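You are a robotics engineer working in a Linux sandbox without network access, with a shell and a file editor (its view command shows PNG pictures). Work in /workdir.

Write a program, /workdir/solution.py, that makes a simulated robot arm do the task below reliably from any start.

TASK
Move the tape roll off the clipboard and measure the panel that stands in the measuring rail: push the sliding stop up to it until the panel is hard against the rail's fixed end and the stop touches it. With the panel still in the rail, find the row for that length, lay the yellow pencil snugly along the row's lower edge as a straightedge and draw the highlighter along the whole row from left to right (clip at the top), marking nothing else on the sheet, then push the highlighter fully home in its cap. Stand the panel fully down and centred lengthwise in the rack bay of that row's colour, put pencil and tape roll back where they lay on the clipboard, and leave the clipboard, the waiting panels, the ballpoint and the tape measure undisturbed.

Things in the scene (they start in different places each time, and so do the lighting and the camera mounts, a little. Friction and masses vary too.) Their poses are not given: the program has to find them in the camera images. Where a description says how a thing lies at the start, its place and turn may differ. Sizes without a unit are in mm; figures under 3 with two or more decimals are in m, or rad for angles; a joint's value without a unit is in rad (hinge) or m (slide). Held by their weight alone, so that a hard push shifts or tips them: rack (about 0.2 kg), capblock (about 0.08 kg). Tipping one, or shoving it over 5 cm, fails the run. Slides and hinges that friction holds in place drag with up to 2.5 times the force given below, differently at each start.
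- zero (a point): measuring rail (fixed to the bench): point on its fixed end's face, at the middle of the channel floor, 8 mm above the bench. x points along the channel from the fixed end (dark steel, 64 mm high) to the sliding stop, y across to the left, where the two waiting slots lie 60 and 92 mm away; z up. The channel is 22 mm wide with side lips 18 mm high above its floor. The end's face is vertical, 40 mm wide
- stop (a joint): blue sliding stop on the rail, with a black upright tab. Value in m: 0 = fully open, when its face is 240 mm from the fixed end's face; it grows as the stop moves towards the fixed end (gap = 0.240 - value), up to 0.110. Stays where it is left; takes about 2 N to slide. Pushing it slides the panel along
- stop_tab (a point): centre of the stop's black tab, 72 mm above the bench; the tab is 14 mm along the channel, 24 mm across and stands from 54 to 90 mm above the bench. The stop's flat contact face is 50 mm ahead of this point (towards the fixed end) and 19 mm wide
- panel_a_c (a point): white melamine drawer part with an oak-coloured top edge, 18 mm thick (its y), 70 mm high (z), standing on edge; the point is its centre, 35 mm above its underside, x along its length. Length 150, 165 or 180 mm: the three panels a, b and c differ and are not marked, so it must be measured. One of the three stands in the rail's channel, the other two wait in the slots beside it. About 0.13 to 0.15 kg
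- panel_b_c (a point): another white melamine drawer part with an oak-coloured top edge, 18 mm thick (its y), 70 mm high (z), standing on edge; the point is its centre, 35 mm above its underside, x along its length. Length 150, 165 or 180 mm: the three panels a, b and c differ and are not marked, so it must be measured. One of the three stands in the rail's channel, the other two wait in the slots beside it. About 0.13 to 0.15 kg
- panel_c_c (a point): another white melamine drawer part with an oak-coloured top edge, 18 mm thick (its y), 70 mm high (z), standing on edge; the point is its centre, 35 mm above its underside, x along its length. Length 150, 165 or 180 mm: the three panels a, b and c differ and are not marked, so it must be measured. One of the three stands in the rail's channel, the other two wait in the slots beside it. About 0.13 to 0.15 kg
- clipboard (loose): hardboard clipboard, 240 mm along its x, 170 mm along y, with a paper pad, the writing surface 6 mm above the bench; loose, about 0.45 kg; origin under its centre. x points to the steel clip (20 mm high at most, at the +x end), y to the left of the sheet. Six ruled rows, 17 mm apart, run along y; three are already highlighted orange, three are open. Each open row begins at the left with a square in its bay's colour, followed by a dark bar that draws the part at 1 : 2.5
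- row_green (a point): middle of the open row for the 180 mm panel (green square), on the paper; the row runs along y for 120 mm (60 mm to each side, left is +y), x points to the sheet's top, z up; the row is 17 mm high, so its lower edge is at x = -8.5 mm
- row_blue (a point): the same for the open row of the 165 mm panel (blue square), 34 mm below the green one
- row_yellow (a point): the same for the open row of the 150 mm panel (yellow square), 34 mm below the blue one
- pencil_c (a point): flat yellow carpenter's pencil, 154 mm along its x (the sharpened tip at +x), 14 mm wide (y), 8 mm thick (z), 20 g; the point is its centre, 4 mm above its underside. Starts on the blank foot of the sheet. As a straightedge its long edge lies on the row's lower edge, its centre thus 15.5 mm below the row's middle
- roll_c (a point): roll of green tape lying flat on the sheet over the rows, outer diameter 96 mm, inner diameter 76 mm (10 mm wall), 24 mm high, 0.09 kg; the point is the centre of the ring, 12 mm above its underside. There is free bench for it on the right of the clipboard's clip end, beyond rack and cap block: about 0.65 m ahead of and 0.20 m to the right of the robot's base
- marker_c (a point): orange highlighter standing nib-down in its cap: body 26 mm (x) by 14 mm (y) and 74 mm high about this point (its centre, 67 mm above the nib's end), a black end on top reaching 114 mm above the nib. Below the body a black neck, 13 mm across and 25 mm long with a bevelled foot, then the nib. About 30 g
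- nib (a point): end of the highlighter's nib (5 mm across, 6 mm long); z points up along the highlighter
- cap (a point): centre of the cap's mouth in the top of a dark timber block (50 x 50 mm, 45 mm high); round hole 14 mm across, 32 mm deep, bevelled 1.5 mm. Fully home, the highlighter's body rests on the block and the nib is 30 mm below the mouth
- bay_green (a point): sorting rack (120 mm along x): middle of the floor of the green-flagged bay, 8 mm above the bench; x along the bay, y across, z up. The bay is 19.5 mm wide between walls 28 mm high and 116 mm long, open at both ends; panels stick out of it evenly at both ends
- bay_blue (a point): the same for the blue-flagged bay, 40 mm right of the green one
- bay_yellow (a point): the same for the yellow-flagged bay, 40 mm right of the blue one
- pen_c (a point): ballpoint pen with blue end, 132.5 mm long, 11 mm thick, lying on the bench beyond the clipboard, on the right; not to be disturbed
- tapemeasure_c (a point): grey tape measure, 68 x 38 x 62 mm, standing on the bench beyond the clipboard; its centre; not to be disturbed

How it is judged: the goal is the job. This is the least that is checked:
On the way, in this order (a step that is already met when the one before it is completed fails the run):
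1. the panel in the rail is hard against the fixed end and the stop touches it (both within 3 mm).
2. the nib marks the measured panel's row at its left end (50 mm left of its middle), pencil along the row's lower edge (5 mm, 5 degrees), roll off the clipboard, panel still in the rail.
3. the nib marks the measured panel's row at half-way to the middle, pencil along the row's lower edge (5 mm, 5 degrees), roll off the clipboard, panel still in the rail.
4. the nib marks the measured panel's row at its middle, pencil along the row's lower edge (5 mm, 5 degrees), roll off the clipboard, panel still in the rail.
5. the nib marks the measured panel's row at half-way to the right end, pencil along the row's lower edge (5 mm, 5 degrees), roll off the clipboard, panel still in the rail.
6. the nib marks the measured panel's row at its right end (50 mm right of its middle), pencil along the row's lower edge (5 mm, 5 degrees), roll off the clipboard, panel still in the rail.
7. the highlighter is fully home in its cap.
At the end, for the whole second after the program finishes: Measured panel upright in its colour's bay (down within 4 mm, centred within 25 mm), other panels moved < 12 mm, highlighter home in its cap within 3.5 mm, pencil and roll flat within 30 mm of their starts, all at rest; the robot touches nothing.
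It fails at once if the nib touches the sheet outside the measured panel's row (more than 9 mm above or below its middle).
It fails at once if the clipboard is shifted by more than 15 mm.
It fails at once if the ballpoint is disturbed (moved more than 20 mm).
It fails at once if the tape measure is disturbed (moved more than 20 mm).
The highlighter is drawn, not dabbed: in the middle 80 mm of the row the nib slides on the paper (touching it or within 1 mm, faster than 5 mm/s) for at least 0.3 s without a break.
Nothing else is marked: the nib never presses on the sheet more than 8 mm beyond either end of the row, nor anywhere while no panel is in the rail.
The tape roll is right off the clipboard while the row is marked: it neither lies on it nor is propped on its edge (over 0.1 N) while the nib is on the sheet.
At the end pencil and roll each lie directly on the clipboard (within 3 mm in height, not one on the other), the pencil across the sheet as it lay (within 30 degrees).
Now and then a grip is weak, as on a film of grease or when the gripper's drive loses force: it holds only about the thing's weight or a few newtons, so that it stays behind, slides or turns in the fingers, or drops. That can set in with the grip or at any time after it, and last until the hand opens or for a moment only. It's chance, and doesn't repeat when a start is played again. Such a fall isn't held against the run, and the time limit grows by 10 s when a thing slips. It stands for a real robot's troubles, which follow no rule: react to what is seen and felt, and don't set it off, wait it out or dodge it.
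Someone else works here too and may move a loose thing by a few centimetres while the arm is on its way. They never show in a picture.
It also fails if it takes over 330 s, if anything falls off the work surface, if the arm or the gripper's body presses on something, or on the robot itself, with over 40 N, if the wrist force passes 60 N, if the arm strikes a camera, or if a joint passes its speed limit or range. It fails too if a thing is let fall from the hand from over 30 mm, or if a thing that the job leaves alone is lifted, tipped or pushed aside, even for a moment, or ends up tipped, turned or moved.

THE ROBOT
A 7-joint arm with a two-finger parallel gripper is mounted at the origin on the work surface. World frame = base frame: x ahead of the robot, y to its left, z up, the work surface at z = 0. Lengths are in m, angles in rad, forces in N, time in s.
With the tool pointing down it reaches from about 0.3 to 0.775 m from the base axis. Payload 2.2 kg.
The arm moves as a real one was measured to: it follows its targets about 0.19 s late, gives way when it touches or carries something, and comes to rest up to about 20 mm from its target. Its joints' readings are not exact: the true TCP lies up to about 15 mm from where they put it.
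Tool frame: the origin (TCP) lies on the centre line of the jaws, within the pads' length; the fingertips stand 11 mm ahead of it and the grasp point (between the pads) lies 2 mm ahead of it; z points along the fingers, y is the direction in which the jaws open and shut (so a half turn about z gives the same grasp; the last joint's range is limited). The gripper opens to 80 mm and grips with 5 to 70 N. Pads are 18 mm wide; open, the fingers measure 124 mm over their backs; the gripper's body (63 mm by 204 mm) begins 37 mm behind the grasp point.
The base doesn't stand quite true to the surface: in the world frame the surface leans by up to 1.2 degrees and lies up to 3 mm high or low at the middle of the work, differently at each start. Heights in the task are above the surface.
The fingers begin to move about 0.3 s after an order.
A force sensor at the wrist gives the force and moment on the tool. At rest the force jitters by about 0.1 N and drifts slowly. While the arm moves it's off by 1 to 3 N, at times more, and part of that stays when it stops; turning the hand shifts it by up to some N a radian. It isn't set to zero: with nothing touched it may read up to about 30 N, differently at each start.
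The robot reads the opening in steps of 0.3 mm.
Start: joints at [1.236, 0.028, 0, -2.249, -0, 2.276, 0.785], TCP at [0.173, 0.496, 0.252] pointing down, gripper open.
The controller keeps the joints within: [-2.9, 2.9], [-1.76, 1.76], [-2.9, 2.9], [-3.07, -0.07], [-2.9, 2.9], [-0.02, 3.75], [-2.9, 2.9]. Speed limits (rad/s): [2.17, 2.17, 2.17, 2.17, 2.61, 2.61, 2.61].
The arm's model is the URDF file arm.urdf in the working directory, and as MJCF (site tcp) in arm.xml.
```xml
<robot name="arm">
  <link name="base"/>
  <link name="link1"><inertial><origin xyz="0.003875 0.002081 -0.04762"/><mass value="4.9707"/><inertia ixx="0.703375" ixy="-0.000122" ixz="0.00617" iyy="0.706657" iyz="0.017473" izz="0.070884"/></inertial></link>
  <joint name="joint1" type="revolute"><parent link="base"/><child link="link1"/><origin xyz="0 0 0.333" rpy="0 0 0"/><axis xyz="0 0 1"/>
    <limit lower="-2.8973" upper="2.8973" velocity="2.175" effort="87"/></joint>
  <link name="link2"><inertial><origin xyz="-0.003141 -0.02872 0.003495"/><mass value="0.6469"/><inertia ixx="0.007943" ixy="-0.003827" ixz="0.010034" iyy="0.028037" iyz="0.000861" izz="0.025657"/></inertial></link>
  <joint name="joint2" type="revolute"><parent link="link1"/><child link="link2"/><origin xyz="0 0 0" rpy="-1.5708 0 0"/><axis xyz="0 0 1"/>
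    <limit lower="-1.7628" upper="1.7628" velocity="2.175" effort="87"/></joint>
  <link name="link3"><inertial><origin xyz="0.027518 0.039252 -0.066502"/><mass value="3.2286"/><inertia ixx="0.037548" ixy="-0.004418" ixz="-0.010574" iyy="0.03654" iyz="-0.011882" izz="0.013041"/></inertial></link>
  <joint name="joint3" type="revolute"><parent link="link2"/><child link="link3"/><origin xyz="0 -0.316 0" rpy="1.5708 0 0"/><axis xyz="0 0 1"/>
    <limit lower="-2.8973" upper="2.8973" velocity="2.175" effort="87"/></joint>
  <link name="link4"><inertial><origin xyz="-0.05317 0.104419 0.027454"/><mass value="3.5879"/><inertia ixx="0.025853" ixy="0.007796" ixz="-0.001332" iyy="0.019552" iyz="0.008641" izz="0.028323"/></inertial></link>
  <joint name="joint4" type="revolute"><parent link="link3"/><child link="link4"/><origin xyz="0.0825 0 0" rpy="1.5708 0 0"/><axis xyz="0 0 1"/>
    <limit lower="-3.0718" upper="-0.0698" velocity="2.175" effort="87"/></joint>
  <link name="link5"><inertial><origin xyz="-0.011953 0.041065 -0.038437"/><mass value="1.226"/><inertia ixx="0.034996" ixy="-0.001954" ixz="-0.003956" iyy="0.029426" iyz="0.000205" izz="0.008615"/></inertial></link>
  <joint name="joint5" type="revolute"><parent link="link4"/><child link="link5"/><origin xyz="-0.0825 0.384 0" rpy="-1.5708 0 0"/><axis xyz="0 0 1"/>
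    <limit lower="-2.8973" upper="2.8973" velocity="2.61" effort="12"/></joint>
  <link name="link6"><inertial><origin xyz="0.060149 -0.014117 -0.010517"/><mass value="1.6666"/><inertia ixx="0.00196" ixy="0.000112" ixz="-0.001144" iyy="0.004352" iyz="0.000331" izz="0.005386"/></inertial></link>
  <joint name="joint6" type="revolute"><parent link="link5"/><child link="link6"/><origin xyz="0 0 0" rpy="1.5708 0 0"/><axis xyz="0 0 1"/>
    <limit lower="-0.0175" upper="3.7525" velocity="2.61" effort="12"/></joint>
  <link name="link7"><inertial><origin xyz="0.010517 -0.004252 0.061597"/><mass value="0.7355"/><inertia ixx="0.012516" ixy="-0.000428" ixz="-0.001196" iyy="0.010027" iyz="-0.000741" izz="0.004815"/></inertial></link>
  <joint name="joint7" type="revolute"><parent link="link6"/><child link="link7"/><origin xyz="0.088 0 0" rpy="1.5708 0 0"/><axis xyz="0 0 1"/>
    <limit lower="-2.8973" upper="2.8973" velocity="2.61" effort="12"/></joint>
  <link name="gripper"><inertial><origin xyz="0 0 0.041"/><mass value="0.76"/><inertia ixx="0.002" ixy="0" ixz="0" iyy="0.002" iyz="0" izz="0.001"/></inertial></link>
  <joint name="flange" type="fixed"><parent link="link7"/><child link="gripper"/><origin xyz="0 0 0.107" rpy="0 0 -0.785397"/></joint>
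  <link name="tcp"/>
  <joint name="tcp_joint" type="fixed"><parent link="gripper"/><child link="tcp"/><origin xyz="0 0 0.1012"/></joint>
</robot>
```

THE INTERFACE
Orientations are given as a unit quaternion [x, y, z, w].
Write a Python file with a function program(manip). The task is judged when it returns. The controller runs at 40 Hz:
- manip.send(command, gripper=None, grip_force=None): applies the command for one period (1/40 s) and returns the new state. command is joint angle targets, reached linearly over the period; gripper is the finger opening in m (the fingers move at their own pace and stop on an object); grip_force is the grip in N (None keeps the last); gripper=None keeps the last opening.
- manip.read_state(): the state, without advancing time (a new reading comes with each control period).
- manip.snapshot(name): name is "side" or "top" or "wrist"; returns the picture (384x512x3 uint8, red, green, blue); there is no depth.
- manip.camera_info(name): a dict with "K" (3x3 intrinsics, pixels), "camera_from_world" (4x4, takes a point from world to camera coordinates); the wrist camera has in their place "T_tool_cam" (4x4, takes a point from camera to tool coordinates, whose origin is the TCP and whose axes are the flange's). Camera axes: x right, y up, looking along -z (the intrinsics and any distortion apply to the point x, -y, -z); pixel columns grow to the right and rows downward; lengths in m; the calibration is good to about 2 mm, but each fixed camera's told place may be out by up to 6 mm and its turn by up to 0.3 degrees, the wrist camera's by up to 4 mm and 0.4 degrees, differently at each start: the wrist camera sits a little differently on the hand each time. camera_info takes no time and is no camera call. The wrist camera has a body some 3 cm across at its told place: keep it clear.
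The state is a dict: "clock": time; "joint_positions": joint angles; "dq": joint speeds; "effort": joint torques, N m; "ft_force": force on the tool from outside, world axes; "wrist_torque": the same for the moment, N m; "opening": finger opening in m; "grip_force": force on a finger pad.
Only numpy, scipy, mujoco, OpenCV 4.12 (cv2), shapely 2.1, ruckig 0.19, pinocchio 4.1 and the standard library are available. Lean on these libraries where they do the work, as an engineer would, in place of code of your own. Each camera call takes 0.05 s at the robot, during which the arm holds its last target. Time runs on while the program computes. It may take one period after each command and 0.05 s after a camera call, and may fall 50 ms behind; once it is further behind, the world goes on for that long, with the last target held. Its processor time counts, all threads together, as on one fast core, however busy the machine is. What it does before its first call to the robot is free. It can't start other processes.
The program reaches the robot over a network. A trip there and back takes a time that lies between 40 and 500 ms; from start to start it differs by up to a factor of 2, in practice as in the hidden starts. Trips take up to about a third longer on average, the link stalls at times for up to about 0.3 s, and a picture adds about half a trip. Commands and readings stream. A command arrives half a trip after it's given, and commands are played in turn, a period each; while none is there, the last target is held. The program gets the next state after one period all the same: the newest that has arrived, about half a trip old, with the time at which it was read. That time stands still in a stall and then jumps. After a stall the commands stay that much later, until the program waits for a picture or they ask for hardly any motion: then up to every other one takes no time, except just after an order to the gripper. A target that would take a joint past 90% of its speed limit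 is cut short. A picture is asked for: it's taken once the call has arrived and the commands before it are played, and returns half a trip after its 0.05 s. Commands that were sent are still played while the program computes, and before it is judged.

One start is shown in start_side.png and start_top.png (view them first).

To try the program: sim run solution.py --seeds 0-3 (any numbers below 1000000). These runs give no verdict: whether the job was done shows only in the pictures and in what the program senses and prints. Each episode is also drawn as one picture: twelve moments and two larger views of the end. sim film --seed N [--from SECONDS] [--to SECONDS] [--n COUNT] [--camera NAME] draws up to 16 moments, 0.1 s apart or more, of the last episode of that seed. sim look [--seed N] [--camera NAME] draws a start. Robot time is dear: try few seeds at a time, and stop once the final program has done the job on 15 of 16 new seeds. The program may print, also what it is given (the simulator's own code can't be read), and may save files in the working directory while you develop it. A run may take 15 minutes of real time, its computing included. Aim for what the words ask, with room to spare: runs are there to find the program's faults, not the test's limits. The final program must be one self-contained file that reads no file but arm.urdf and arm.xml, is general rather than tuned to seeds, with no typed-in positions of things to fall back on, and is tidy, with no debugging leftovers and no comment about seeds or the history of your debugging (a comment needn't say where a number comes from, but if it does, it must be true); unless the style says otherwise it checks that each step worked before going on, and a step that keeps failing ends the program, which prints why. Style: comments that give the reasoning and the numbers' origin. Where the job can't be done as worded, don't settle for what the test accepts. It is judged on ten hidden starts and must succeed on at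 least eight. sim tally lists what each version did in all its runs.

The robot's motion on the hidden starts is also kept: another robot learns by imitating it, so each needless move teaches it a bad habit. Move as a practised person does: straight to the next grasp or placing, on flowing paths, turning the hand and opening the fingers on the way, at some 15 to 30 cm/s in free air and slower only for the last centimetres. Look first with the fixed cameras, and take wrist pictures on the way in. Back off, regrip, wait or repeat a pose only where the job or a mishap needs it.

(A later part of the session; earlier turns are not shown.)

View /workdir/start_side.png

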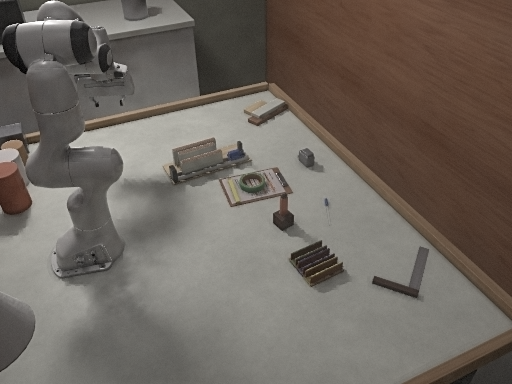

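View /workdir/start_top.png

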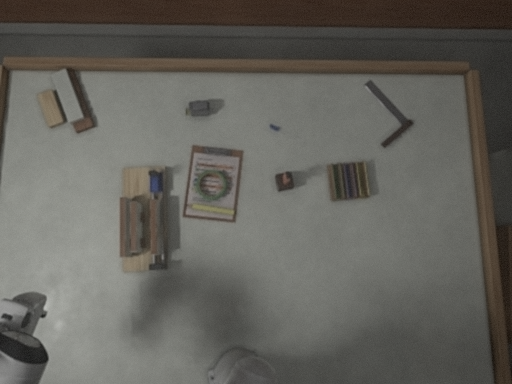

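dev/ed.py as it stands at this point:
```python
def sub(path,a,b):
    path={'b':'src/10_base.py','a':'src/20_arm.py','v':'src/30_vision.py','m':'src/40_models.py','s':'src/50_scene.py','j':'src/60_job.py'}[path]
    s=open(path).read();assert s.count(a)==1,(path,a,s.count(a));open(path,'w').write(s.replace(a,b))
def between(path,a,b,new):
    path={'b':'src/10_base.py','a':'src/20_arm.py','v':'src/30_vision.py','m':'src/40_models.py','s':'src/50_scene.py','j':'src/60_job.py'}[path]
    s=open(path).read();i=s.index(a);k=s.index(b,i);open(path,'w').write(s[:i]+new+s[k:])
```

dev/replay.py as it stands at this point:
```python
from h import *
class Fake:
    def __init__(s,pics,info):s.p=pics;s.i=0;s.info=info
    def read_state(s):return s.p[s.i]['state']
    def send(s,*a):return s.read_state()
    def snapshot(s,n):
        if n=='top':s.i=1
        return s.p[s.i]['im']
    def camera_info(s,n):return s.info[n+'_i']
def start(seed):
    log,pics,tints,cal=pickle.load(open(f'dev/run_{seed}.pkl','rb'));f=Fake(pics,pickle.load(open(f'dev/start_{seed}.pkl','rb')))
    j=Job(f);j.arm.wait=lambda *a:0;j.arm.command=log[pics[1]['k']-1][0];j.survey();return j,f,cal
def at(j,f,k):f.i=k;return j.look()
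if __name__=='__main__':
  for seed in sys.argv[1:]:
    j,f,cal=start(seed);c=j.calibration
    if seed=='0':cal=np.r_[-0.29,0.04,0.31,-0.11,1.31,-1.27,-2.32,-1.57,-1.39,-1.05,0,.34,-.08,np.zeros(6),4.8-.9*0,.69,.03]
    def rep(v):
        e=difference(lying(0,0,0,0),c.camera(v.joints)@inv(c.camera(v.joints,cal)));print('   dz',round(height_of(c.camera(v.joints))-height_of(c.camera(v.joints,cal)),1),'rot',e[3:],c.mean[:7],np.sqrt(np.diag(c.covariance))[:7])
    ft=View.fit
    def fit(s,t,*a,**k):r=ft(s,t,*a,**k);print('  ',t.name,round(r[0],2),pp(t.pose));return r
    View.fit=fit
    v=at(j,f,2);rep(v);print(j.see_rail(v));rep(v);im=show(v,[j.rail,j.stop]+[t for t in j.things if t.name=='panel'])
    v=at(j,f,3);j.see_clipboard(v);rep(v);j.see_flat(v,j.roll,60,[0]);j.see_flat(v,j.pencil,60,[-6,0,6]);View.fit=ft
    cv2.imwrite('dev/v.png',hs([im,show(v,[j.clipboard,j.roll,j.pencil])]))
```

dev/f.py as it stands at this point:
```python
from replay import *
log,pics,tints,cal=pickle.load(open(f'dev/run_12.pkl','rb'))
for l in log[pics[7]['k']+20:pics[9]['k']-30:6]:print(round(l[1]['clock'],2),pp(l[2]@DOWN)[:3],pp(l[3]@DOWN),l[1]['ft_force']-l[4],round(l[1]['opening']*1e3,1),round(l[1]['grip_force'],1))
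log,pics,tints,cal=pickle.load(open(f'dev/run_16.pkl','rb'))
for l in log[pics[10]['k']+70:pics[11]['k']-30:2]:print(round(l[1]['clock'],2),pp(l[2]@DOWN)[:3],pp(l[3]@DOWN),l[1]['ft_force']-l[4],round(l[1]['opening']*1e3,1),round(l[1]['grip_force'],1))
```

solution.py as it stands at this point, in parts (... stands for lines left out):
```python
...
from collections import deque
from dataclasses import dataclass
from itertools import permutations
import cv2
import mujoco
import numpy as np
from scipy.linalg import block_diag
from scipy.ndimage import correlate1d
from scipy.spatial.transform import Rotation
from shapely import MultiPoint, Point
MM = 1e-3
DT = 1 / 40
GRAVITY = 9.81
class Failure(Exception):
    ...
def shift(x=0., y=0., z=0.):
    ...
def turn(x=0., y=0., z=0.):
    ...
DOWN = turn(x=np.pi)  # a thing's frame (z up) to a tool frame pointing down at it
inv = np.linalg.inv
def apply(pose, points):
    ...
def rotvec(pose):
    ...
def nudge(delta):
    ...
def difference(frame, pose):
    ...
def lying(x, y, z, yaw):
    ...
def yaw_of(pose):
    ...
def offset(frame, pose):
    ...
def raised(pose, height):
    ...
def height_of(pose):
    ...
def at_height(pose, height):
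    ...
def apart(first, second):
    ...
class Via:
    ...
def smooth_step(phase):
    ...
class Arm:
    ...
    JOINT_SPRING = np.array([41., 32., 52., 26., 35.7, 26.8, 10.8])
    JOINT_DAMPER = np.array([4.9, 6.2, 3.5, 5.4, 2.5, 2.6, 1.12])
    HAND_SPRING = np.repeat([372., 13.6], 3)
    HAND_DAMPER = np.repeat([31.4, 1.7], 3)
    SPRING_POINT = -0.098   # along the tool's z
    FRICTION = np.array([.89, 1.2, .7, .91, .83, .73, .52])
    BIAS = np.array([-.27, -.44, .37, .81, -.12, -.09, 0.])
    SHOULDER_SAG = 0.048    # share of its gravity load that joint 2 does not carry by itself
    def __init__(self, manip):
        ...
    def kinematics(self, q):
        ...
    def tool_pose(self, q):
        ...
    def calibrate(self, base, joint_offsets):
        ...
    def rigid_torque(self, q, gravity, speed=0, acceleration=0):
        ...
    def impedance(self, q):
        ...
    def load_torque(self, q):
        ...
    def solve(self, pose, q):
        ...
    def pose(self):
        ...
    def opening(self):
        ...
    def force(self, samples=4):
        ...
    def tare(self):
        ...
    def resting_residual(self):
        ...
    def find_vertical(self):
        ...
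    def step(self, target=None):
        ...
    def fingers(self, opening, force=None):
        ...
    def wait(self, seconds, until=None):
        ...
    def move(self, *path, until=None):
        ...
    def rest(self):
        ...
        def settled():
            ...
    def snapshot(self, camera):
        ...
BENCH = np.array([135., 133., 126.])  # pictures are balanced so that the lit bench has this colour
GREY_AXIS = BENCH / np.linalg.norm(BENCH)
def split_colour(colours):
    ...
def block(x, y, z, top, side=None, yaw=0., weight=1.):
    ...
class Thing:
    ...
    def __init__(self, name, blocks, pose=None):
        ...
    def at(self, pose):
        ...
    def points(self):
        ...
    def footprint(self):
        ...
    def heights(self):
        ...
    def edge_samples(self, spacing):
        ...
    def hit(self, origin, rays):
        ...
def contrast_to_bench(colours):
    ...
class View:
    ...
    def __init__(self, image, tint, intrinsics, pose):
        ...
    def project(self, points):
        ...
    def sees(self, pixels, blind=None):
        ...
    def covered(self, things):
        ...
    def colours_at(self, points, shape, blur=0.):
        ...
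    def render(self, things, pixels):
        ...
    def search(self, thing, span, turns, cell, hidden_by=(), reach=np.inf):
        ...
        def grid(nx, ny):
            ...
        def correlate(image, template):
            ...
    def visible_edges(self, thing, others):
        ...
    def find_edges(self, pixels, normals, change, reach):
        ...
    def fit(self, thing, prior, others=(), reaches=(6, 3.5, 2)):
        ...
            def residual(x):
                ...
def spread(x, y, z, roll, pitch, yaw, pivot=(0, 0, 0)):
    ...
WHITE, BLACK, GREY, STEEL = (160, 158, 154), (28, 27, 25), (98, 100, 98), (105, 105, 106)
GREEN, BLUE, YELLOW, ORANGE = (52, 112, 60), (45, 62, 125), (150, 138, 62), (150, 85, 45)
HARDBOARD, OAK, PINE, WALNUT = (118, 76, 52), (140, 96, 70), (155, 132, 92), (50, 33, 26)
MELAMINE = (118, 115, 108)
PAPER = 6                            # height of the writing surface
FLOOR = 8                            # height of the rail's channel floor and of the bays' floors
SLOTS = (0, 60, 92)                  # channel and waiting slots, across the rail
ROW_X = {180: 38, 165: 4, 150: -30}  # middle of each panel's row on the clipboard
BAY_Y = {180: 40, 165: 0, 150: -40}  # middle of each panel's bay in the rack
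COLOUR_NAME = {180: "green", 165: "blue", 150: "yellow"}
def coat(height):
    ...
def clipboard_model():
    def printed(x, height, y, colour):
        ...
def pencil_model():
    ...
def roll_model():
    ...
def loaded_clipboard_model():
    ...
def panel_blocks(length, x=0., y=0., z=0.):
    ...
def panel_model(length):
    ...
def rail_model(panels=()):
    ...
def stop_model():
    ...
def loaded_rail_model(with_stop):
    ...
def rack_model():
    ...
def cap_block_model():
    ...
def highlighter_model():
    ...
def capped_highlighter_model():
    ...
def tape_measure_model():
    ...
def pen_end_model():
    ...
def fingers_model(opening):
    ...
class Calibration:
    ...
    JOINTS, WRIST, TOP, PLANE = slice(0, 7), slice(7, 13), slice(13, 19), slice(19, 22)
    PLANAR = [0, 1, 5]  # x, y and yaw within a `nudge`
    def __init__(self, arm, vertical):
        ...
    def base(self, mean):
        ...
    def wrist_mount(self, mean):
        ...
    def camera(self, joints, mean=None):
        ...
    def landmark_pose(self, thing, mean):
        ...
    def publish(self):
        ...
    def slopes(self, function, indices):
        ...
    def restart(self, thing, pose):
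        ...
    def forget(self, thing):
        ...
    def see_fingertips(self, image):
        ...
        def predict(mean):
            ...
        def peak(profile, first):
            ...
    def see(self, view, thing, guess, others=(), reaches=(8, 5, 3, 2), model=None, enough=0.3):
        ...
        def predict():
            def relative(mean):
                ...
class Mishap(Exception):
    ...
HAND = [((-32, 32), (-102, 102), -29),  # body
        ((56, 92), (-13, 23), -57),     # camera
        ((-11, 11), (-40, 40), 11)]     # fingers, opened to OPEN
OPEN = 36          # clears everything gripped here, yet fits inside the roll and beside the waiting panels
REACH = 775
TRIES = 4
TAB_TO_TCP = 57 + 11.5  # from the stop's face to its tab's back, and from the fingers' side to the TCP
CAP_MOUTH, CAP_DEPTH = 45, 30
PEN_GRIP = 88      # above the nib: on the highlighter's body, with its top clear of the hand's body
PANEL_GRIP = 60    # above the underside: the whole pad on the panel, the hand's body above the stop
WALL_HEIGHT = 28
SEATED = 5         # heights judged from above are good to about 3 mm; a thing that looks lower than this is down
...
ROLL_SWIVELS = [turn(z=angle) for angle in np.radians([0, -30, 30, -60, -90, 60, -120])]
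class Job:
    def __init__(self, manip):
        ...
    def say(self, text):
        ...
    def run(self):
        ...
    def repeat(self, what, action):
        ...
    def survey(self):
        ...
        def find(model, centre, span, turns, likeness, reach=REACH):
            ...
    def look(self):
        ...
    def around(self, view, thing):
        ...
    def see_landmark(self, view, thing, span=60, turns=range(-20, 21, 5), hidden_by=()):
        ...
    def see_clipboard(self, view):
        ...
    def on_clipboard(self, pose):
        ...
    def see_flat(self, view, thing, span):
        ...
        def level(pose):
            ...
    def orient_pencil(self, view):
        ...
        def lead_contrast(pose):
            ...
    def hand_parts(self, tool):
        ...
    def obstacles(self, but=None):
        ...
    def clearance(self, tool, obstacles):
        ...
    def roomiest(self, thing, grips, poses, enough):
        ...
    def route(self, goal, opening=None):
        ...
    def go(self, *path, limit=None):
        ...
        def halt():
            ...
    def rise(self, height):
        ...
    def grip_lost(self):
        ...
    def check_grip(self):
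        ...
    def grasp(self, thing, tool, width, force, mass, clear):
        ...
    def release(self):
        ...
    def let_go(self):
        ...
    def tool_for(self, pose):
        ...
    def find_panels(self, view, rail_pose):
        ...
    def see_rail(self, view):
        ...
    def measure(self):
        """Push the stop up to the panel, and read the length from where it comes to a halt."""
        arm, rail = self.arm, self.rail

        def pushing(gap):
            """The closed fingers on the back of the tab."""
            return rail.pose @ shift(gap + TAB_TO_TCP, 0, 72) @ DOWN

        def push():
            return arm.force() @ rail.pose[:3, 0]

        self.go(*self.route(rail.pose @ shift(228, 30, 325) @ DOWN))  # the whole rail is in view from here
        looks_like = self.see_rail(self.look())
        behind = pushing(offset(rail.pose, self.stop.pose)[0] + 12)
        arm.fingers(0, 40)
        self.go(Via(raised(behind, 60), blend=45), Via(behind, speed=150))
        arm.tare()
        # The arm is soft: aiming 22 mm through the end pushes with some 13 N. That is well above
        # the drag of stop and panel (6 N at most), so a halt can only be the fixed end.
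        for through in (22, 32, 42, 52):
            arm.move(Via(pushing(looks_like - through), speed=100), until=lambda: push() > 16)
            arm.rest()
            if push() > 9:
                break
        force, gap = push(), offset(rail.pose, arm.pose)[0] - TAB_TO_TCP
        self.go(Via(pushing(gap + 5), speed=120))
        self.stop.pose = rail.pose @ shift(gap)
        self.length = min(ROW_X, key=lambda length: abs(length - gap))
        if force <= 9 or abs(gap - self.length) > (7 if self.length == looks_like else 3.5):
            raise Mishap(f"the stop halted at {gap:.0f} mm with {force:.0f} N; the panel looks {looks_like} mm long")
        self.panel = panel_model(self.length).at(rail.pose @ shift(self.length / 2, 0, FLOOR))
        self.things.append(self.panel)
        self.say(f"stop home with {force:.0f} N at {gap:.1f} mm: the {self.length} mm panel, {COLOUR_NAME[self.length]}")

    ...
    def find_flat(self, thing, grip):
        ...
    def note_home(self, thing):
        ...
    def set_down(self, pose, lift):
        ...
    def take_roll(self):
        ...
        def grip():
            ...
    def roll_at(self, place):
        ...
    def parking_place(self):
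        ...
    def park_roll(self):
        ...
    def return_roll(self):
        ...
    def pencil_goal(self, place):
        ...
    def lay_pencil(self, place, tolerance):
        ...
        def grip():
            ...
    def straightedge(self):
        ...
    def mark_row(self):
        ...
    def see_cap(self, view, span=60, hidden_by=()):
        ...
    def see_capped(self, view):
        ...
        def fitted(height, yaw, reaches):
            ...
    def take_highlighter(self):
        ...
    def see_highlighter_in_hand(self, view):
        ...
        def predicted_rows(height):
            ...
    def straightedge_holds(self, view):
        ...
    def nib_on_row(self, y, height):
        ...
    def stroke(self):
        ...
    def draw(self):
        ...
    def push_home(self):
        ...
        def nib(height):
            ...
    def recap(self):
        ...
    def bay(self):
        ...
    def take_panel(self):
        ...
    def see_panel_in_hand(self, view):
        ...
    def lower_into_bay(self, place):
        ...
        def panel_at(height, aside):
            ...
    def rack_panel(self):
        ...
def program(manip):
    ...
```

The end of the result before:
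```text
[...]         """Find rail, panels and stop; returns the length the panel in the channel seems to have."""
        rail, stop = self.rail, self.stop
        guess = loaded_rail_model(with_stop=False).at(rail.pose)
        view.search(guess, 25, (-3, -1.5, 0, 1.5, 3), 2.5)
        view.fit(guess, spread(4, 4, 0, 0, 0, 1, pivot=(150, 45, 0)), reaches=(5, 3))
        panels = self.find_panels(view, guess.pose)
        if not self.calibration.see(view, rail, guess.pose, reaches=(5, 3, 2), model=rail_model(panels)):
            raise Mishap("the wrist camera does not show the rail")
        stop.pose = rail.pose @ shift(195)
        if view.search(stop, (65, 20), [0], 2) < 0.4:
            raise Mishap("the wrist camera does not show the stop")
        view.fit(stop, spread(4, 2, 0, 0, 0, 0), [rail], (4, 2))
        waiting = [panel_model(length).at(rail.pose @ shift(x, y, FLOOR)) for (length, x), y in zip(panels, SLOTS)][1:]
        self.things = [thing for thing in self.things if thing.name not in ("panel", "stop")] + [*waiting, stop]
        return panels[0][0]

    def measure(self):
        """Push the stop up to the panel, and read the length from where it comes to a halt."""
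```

```bash
cd /workdir && sed -n 1251p solution.py; python3 - <<'E'
import sys;sys.path.insert(0,'dev')
from ed import *
sub('j','self.say(f"stop home with {force:.0f} N at {gap:.1f} mm: the {self.length} mm panel, {COLOUR_NAME[self.length]}")','self.say(f"stop home with {force:.0f} N at {gap:.1f} mm: {self.length} mm panel, {COLOUR_NAME[self.length]}")')
E
cat src/*.py > solution.py; awk 'length>120' solution.py
cat > dev/drop.py <<'E'

_g=Job.grasp;_s=Arm.step;_n=[0];_plan={}
def _grasp(self,thing,*a):
    _g(self,thing,*a);_n[0]+=1
    if _n[0] in (1,3):_plan.update(k=0,at={1:14,3:6}[_n[0]])
def _step(self,t=None):
    if _plan:
        _plan['k']+=1
        if _plan['k']==_plan['at']:self.order=(.028,None)
        if _plan['k']==_plan['at']+10:self.order=(0.,None);_plan.clear()
    _s(self,t)
Job.grasp=_grasp;Arm.step=_step
E
(cat solution.py dev/drop.py; sed "s#dev/new.pkl#dev/run_18.pkl#" dev/wrap.py) > dev/logged_drop.py; sim run dev/logged_drop.py --seeds 18
```

```text
        self.say(f"stop home with {force:.0f} N at {gap:.1f} mm: the {self.length} mm panel, {COLOUR_NAME[self.length]}")
seed 18: ran (86.82 s, 2.27 s of it while the program computed)
  peaks (forces smoothed over 0.04 s; joint_speed as a share of its limit): {'wrist_N': 12.54, 'joint_speed': 0.61}; upsets: ['rack was moved 35 mm at 15.4 s']
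  printed:
      8.9 s  stop home with 12 N at 149.1 mm: 150 mm panel, yellow
     15.1 s  parking the tape roll: the tape roll slipped out of the fingers
     30.6 s  laying the straightedge: the pencil slipped out of the fingers
     37.5 s  pencil lies -2.1 mm across, +1.0 mm along, -0.3 degrees from its place
     49.1 s  stroke pressed with 1.0 to 1.8 N, ending +0.4 mm short
     55.0 s  highlighter home, seen +1.2 mm up
     69.1 s  panel in the yellow bay, -1.6 mm from its middle, +1.9 mm up
     76.9 s  pencil lies -2.5 mm across, +1.3 mm along, -0.3 degrees from its place
     85.2 s  tape roll back, 1.6 mm from its place
     85.2 s  done
    cal [0.03, 0.39, 0.22, 0.03, 1.16, -1.06, -2.72, 0.14, -1.83, 0.42, 0.1, -0.16, -0.17, 2.67, 0.13, -0.9]
seed 18 drawn, picture: /workdir/pics/film_56_18.png
1 run
```

View /workdir/pics/film_56_18.png

```bash
cd /workdir && cat > dev/f.py <<'E'
from replay import *
for seed in (12,14,15,16,17,18):
  log,pics,tints,cal=pickle.load(open(f'dev/run_{seed}.pkl','rb'))
  g=np.array([l[1]['grip_force'] for l in log]);o=np.array([l[1]['opening'] for l in log])*1e3
  for i in np.flatnonzero((g[:-1]>20)&(g[:-1]<26)&(g[1:]<20)&(o[:-1]>12)&(o[:-1]<15)):
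    print(seed,round(log[i][1]['clock'],1),'release err',pp(log[i-1][3])[:3]-pp(log[i-8][2])[:3])
  if seed==14:
    for l in log[i-60:i+4:2]:print(round(l[1]['clock'],2),pp(l[2]@DOWN)[:3],pp(l[3]@DOWN),l[1]['ft_force']-l[4],np.array(l[1]['dq']))
E
python3 dev/f.py
```

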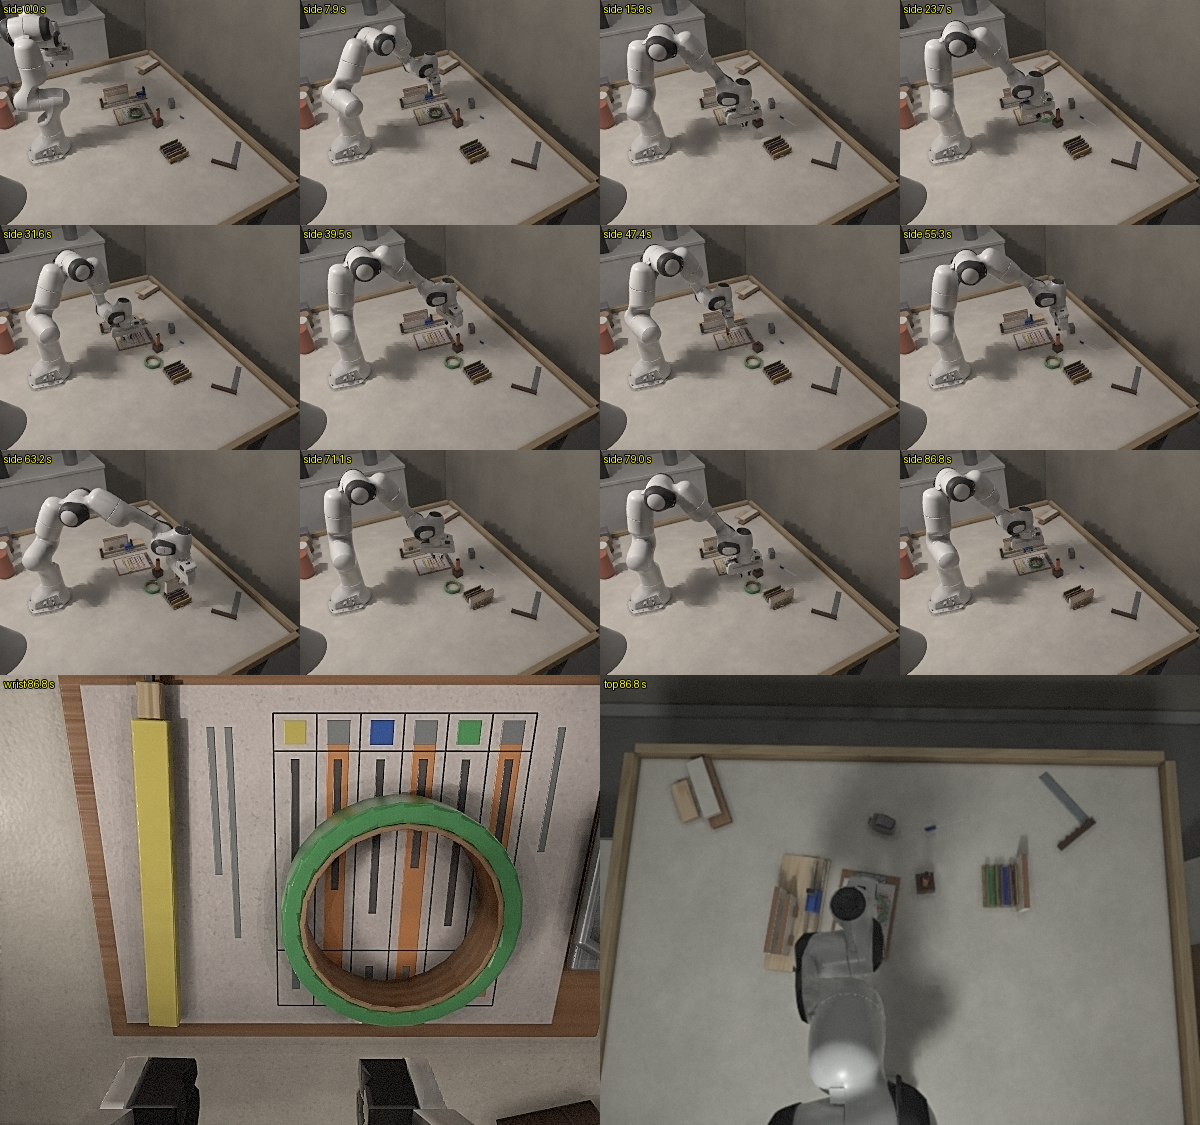

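```text
12 21.9 release err [0.47 0.25 1.11]
12 33.1 release err [0.14 7.14 2.6 ]
12 60.2 release err [1.   0.28 1.04]
14 22.3 release err [0.77 0.34 1.19]
14 62.5 release err [2.1  0.69 0.71]
60.94 [505.99  90.07  34.37] [544.72  87.81  32.38   0.2    0.03  90.09] [ 0.83 -1.4   1.93] [ 0.03 -0.16 -0.   -0.24  0.   -0.   -0.  ]
61.0 [493.82  90.81  34.37] [539.13  88.01  32.83   0.43   0.07  90.14] [ 0.57 -1.34 -0.1 ] [ 0.04 -0.21  0.   -0.38 -0.    0.16  0.06]
61.04 [481.57  91.55  34.37] [534.24  88.41  33.28   0.37   0.04  90.09] [ 2.24 -2.05  1.23] [ 0.06 -0.26  0.   -0.5   0.    0.28  0.08]
61.09 [469.9   92.25  34.37] [526.62  88.99  33.81   0.25   0.02  90.06] [ 1.15 -1.92  0.24] [ 0.07 -0.32  0.   -0.63 -0.03  0.35  0.12]
61.13 [459.44  92.88  34.37] [518.79  89.53  34.13   0.18   0.01  90.03] [ 1.26 -2.13  0.08] [ 0.08 -0.35  0.   -0.71 -0.04  0.39  0.14]
61.19 [450.72  93.41  34.37] [506.03  90.32  34.35   0.1    0.    89.98] [ 0.93 -0.76  0.94] [ 0.1  -0.38  0.   -0.79 -0.05  0.43  0.16]
61.24 [444.1   93.81  34.29] [494.12  91.03  34.39   0.06  -0.    89.94] [ 1.61 -1.56  0.16] [ 0.11 -0.38  0.   -0.81 -0.05  0.44  0.18]
61.27 [439.69  94.08  34.02] [488.08  91.36  34.38   0.04  -0.    89.91] [ 1.67 -1.15  1.83] [ 0.11 -0.38  0.   -0.8  -0.05  0.43  0.18]
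61.31 [437.36  94.22  33.64] [478.15  91.93  34.36   0.01  -0.01  89.87] [ 1.23 -2.8  -0.63] [ 0.1  -0.35  0.   -0.76 -0.06  0.41  0.18]
61.34 [436.62  94.26  33.15] [470.55  92.38  34.33   0.    -0.01  89.84] [ 0.29 -2.46 -1.43] [ 0.1  -0.33  0.   -0.71 -0.06  0.39  0.18]
61.34 [436.57  94.26  32.4 ] [470.55  92.38  34.33   0.    -0.01  89.84] [ 0.29 -2.46 -1.43] [ 0.1  -0.33  0.   -0.71 -0.06  0.39  0.18]
61.48 [436.57  94.26  31.15] [445.97  93.72  34.23  -0.02  -0.01  89.74] [-1.23 -0.47  0.36] [ 0.06 -0.16  0.   -0.36 -0.05  0.2   0.11]
61.51 [436.57  94.26  29.4 ] [443.36  93.88  34.18  -0.02  -0.01  89.73] [-0.92 -0.08  0.02] [ 0.05 -0.12  0.   -0.29 -0.04  0.16  0.09]
61.58 [436.57  94.26  27.31] [438.5   94.1   33.91  -0.02  -0.01  89.7 ] [-0.34 -0.42 -0.09] [ 0.02 -0.04 -0.   -0.12 -0.01  0.08  0.04]
61.63 [436.57  94.26  25.07] [437.21  94.07  33.72  -0.03  -0.01  89.68] [ 0.22 -0.78  0.68] [ 0.   -0.01  0.   -0.04 -0.01  0.03  0.01]
61.66 [436.57  94.26  22.92] [437.03  94.05  33.67  -0.03  -0.01  89.68] [ 0.3  -0.71  0.68] [-0.    0.   -0.   -0.01 -0.    0.01  0.01]
61.73 [436.57  94.26  21.05] [437.03  94.03  33.66  -0.04  -0.01  89.69] [ 0.39 -0.95  0.96] [-0.    0.   -0.   -0.   -0.01 -0.    0.  ]
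61.79 [436.57  94.26  19.65] [436.83  94.07  33.13  -0.02  -0.    89.72] [ 0.35 -0.87  1.27] [-0.    0.05  0.    0.01 -0.02  0.04  0.01]
61.84 [436.57  94.26  18.78] [436.7   94.14  31.85  -0.01   0.    89.73] [-0.06 -1.38  1.43] [-0.    0.11  0.    0.04 -0.03  0.06  0.02]
61.89 [436.57  94.26  18.42] [436.94  94.33  30.    -0.01   0.01  89.74] [ 0.68 -1.01  1.07] [ 0.    0.14  0.    0.06 -0.03  0.08  0.03]
61.95 [436.57  94.26  18.37] [437.4   94.57  27.4   -0.01   0.01  89.75] [ 0.04 -0.91  1.04] [-0.    0.16 -0.    0.07 -0.03  0.1   0.03]
61.98 [436.57  94.26  18.37] [437.61  94.65  26.23  -0.02   0.01  89.75] [ 0.2  -1.33  0.87] [-0.    0.16 -0.    0.07 -0.03  0.1   0.03]
62.04 [436.57  94.26  18.37] [438.05  94.84  23.28  -0.03   0.    89.75] [ 0.53 -0.61  0.98] [-0.01  0.14  0.    0.06 -0.03  0.08  0.02]
62.08 [436.57  94.26  18.37] [438.25  94.91  21.74  -0.03   0.    89.75] [ 0.  -0.4  0.8] [-0.    0.11 -0.    0.05 -0.02  0.07  0.02]
62.14 [436.57  94.26  18.37] [438.44  94.96  20.16  -0.02   0.01  89.75] [ 0.01 -0.94  0.54] [-0.    0.07 -0.    0.03 -0.02  0.04  0.01]
62.19 [436.57  94.26  18.37] [438.51  94.96  19.38  -0.01   0.01  89.75] [ 0.28 -0.95  0.54] [-0.    0.04 -0.    0.02 -0.01  0.02  0.01]
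62.23 [436.57  94.26  18.37] [438.56  94.93  19.1   -0.     0.01  89.75] [ 0.59 -0.76  0.35] [-0.    0.02  0.    0.01 -0.01  0.01  0.  ]
62.29 [436.57  94.26  18.37] [438.65  94.95  19.07  -0.01   0.01  89.75] [ 0.49 -0.78  0.78] [-0.  0.  0.  0.  0. -0. -0.]
62.34 [436.57  94.26  18.37] [438.66  94.96  19.07  -0.01   0.01  89.75] [ 0.39 -1.08  0.92] [ 0. -0. -0.  0. -0.  0.  0.]
62.38 [436.57  94.26  18.37] [438.65  94.96  19.07  -0.01   0.01  89.76] [ 0.21 -1.06  0.49] [ 0. -0.  0. -0. -0.  0. -0.]
62.45 [436.57  94.26  18.37] [438.66  94.94  19.07  -0.01   0.01  89.76] [ 0.46 -0.8   0.91] [-0.  0.  0.  0.  0. -0. -0.]
62.49 [436.57  94.26  18.37] [438.67  94.94  19.08  -0.01   0.01  89.75] [ 0.38 -0.99  0.83] [ 0.  0. -0. -0.  0.  0. -0.]
15 23.5 release err [-0.04  0.13  1.31]
15 63.6 release err [0.4  0.19 0.99]
16 22.6 release err [0.42 0.32 1.11]
16 68.9 release err [1.96 0.38 1.19]
17 23.1 release err [1.07 0.17 1.  ]
17 62.2 release err [1.69 0.29 1.07]
18 29.9 release err [-13.39   4.18  -1.73]
18 36.1 release err [2.01 0.58 0.96]
18 75.6 release err [2.63 0.83 1.01]
```

```bash
cd /workdir && cat > dev/f.py <<'E'
from replay import *
X=[];Y=[];SD=[]
for seed in (12,13,14,15,16,17,18):
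    j,f,cal=start(seed);a=j.arm
    log=pickle.load(open(f'dev/run_{seed}.pkl','rb'))[0]
    S={round(l[1]['clock'],4):l[1] for l in log};T=sorted(S);F0=np.median([s['ft_force'] for s in S.values()],0)
    for t0,t1,t2 in zip(T,T[1:],T[2:]):
        if t2-t0>.07:continue
        s=S[t1];dq=np.array(s['dq']);dd=(np.array(S[t2]['dq'])-S[t0]['dq'])/(t2-t0);q=np.array(s['joint_positions'])
        if s['opening']<.03 and not(.012<s['opening']<.015 and s['grip_force']<30):continue
        g=a.rigid_torque(q,a.gravity);m=a.rigid_torque(q,0,dq,.95*dd)+a.model.dof_armature*dd
        X.append([np.sign(dq),np.ones(7),g,np.sign(dq)*np.abs(g),dq,dd]);Y.append(s['effort']-g-m);SD.append(seed)
X=np.array(X);Y=np.array(Y);SD=np.array(SD)
for i in (0,1,3,4,5,6):
    m=(np.abs(X[:,4,i])>.015)&(np.abs(X[:,4,i])<.2)&(np.abs(X[:,5,i])<1)
    ff=a.BIAS[i]+a.FRICTION[i]*X[:,0,i]+(i==1)*a.SHOULDER_SAG*X[:,2,i];e=Y[:,i]-ff
    print(i+1,m.sum(),'now +',e[m&(X[:,0,i]>0)].mean().round(2),'-',e[m&(X[:,0,i]<0)].mean().round(2),'sd',e[m].std().round(2),'g range',np.percentile(X[m,2,i],[5,95]))
    for cols in ([0,1],[0,1,2],[0,1,2,3],[0,1,2,4]):
        A=X[m][:,cols,i];w=np.linalg.lstsq(A,Y[m,i],rcond=None)[0];r=A@w-Y[m,i]
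        if i in(1,3) or len(cols)==2:print('   ',cols,w.round(3).tolist(),np.std(r).round(3),np.array([r[SD[m]==s].mean() for s in np.unique(SD)]))
E
python3 dev/f.py
```

```text
1 1614 now + 0.05 - 0.0 sd 0.1 g range [-0.68  0.44]
    [0, 1] [0.913, -0.243] 0.095 [ 0.01 -0.02 -0.02 -0.02 -0.01  0.01  0.05]
2 2401 now + 0.03 - -0.02 sd 0.14 g range [-42.6  -25.44]
    [0, 1] [1.194, -2.06] 0.263 [ 0.08 -0.   -0.06  0.08  0.02 -0.03 -0.11]
    [0, 1, 2] [1.224, -0.572, 0.044] 0.136 [-0.04 -0.    0.01  0.    0.05  0.01 -0.02]
    [0, 1, 2, 3] [0.9, -0.571, 0.044, 0.01] 0.127 [-0.02  0.01  0.01  0.    0.05 -0.   -0.03]
    [0, 1, 2, 4] [1.208, -0.576, 0.044, 0.16] 0.136 [-0.04  0.    0.01  0.    0.05  0.   -0.02]
4 3071 now + -0.09 - -0.12 sd 0.27 g range [12.38 20.98]
    [0, 1] [0.929, 0.705] 0.268 [-0.02 -0.07  0.05 -0.08 -0.04  0.03  0.12]
    [0, 1, 2] [0.952, -0.411, 0.065] 0.209 [ 0.   -0.03  0.02 -0.01 -0.03  0.06 -0.02]
    [0, 1, 2, 3] [0.858, -0.389, 0.064, 0.005] 0.208 [ 0.   -0.03  0.02 -0.02 -0.03  0.06 -0.02]
    [0, 1, 2, 4] [0.949, -0.409, 0.065, 0.04] 0.209 [ 0.   -0.03  0.02 -0.01 -0.03  0.06 -0.02]
5 1298 now + -0.07 - 0.0 sd 0.08 g range [0.18 0.51]
    [0, 1] [0.792, -0.154] 0.068 [-0.01  0.01 -0.01  0.02 -0.    0.02 -0.01]
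6 2634 now + 0.0 - -0.0 sd 0.07 g range [2.33 2.4 ]
    [0, 1] [0.734, -0.09] 0.071 [ 0.    0.01 -0.   -0.02 -0.01  0.01  0.01]
7 1490 now + 0.01 - -0.02 sd 0.02 g range [-0.  0.]
    [0, 1] [0.535, -0.0] 0.016 [ 0. -0. -0.  0. -0. -0.  0.]
```

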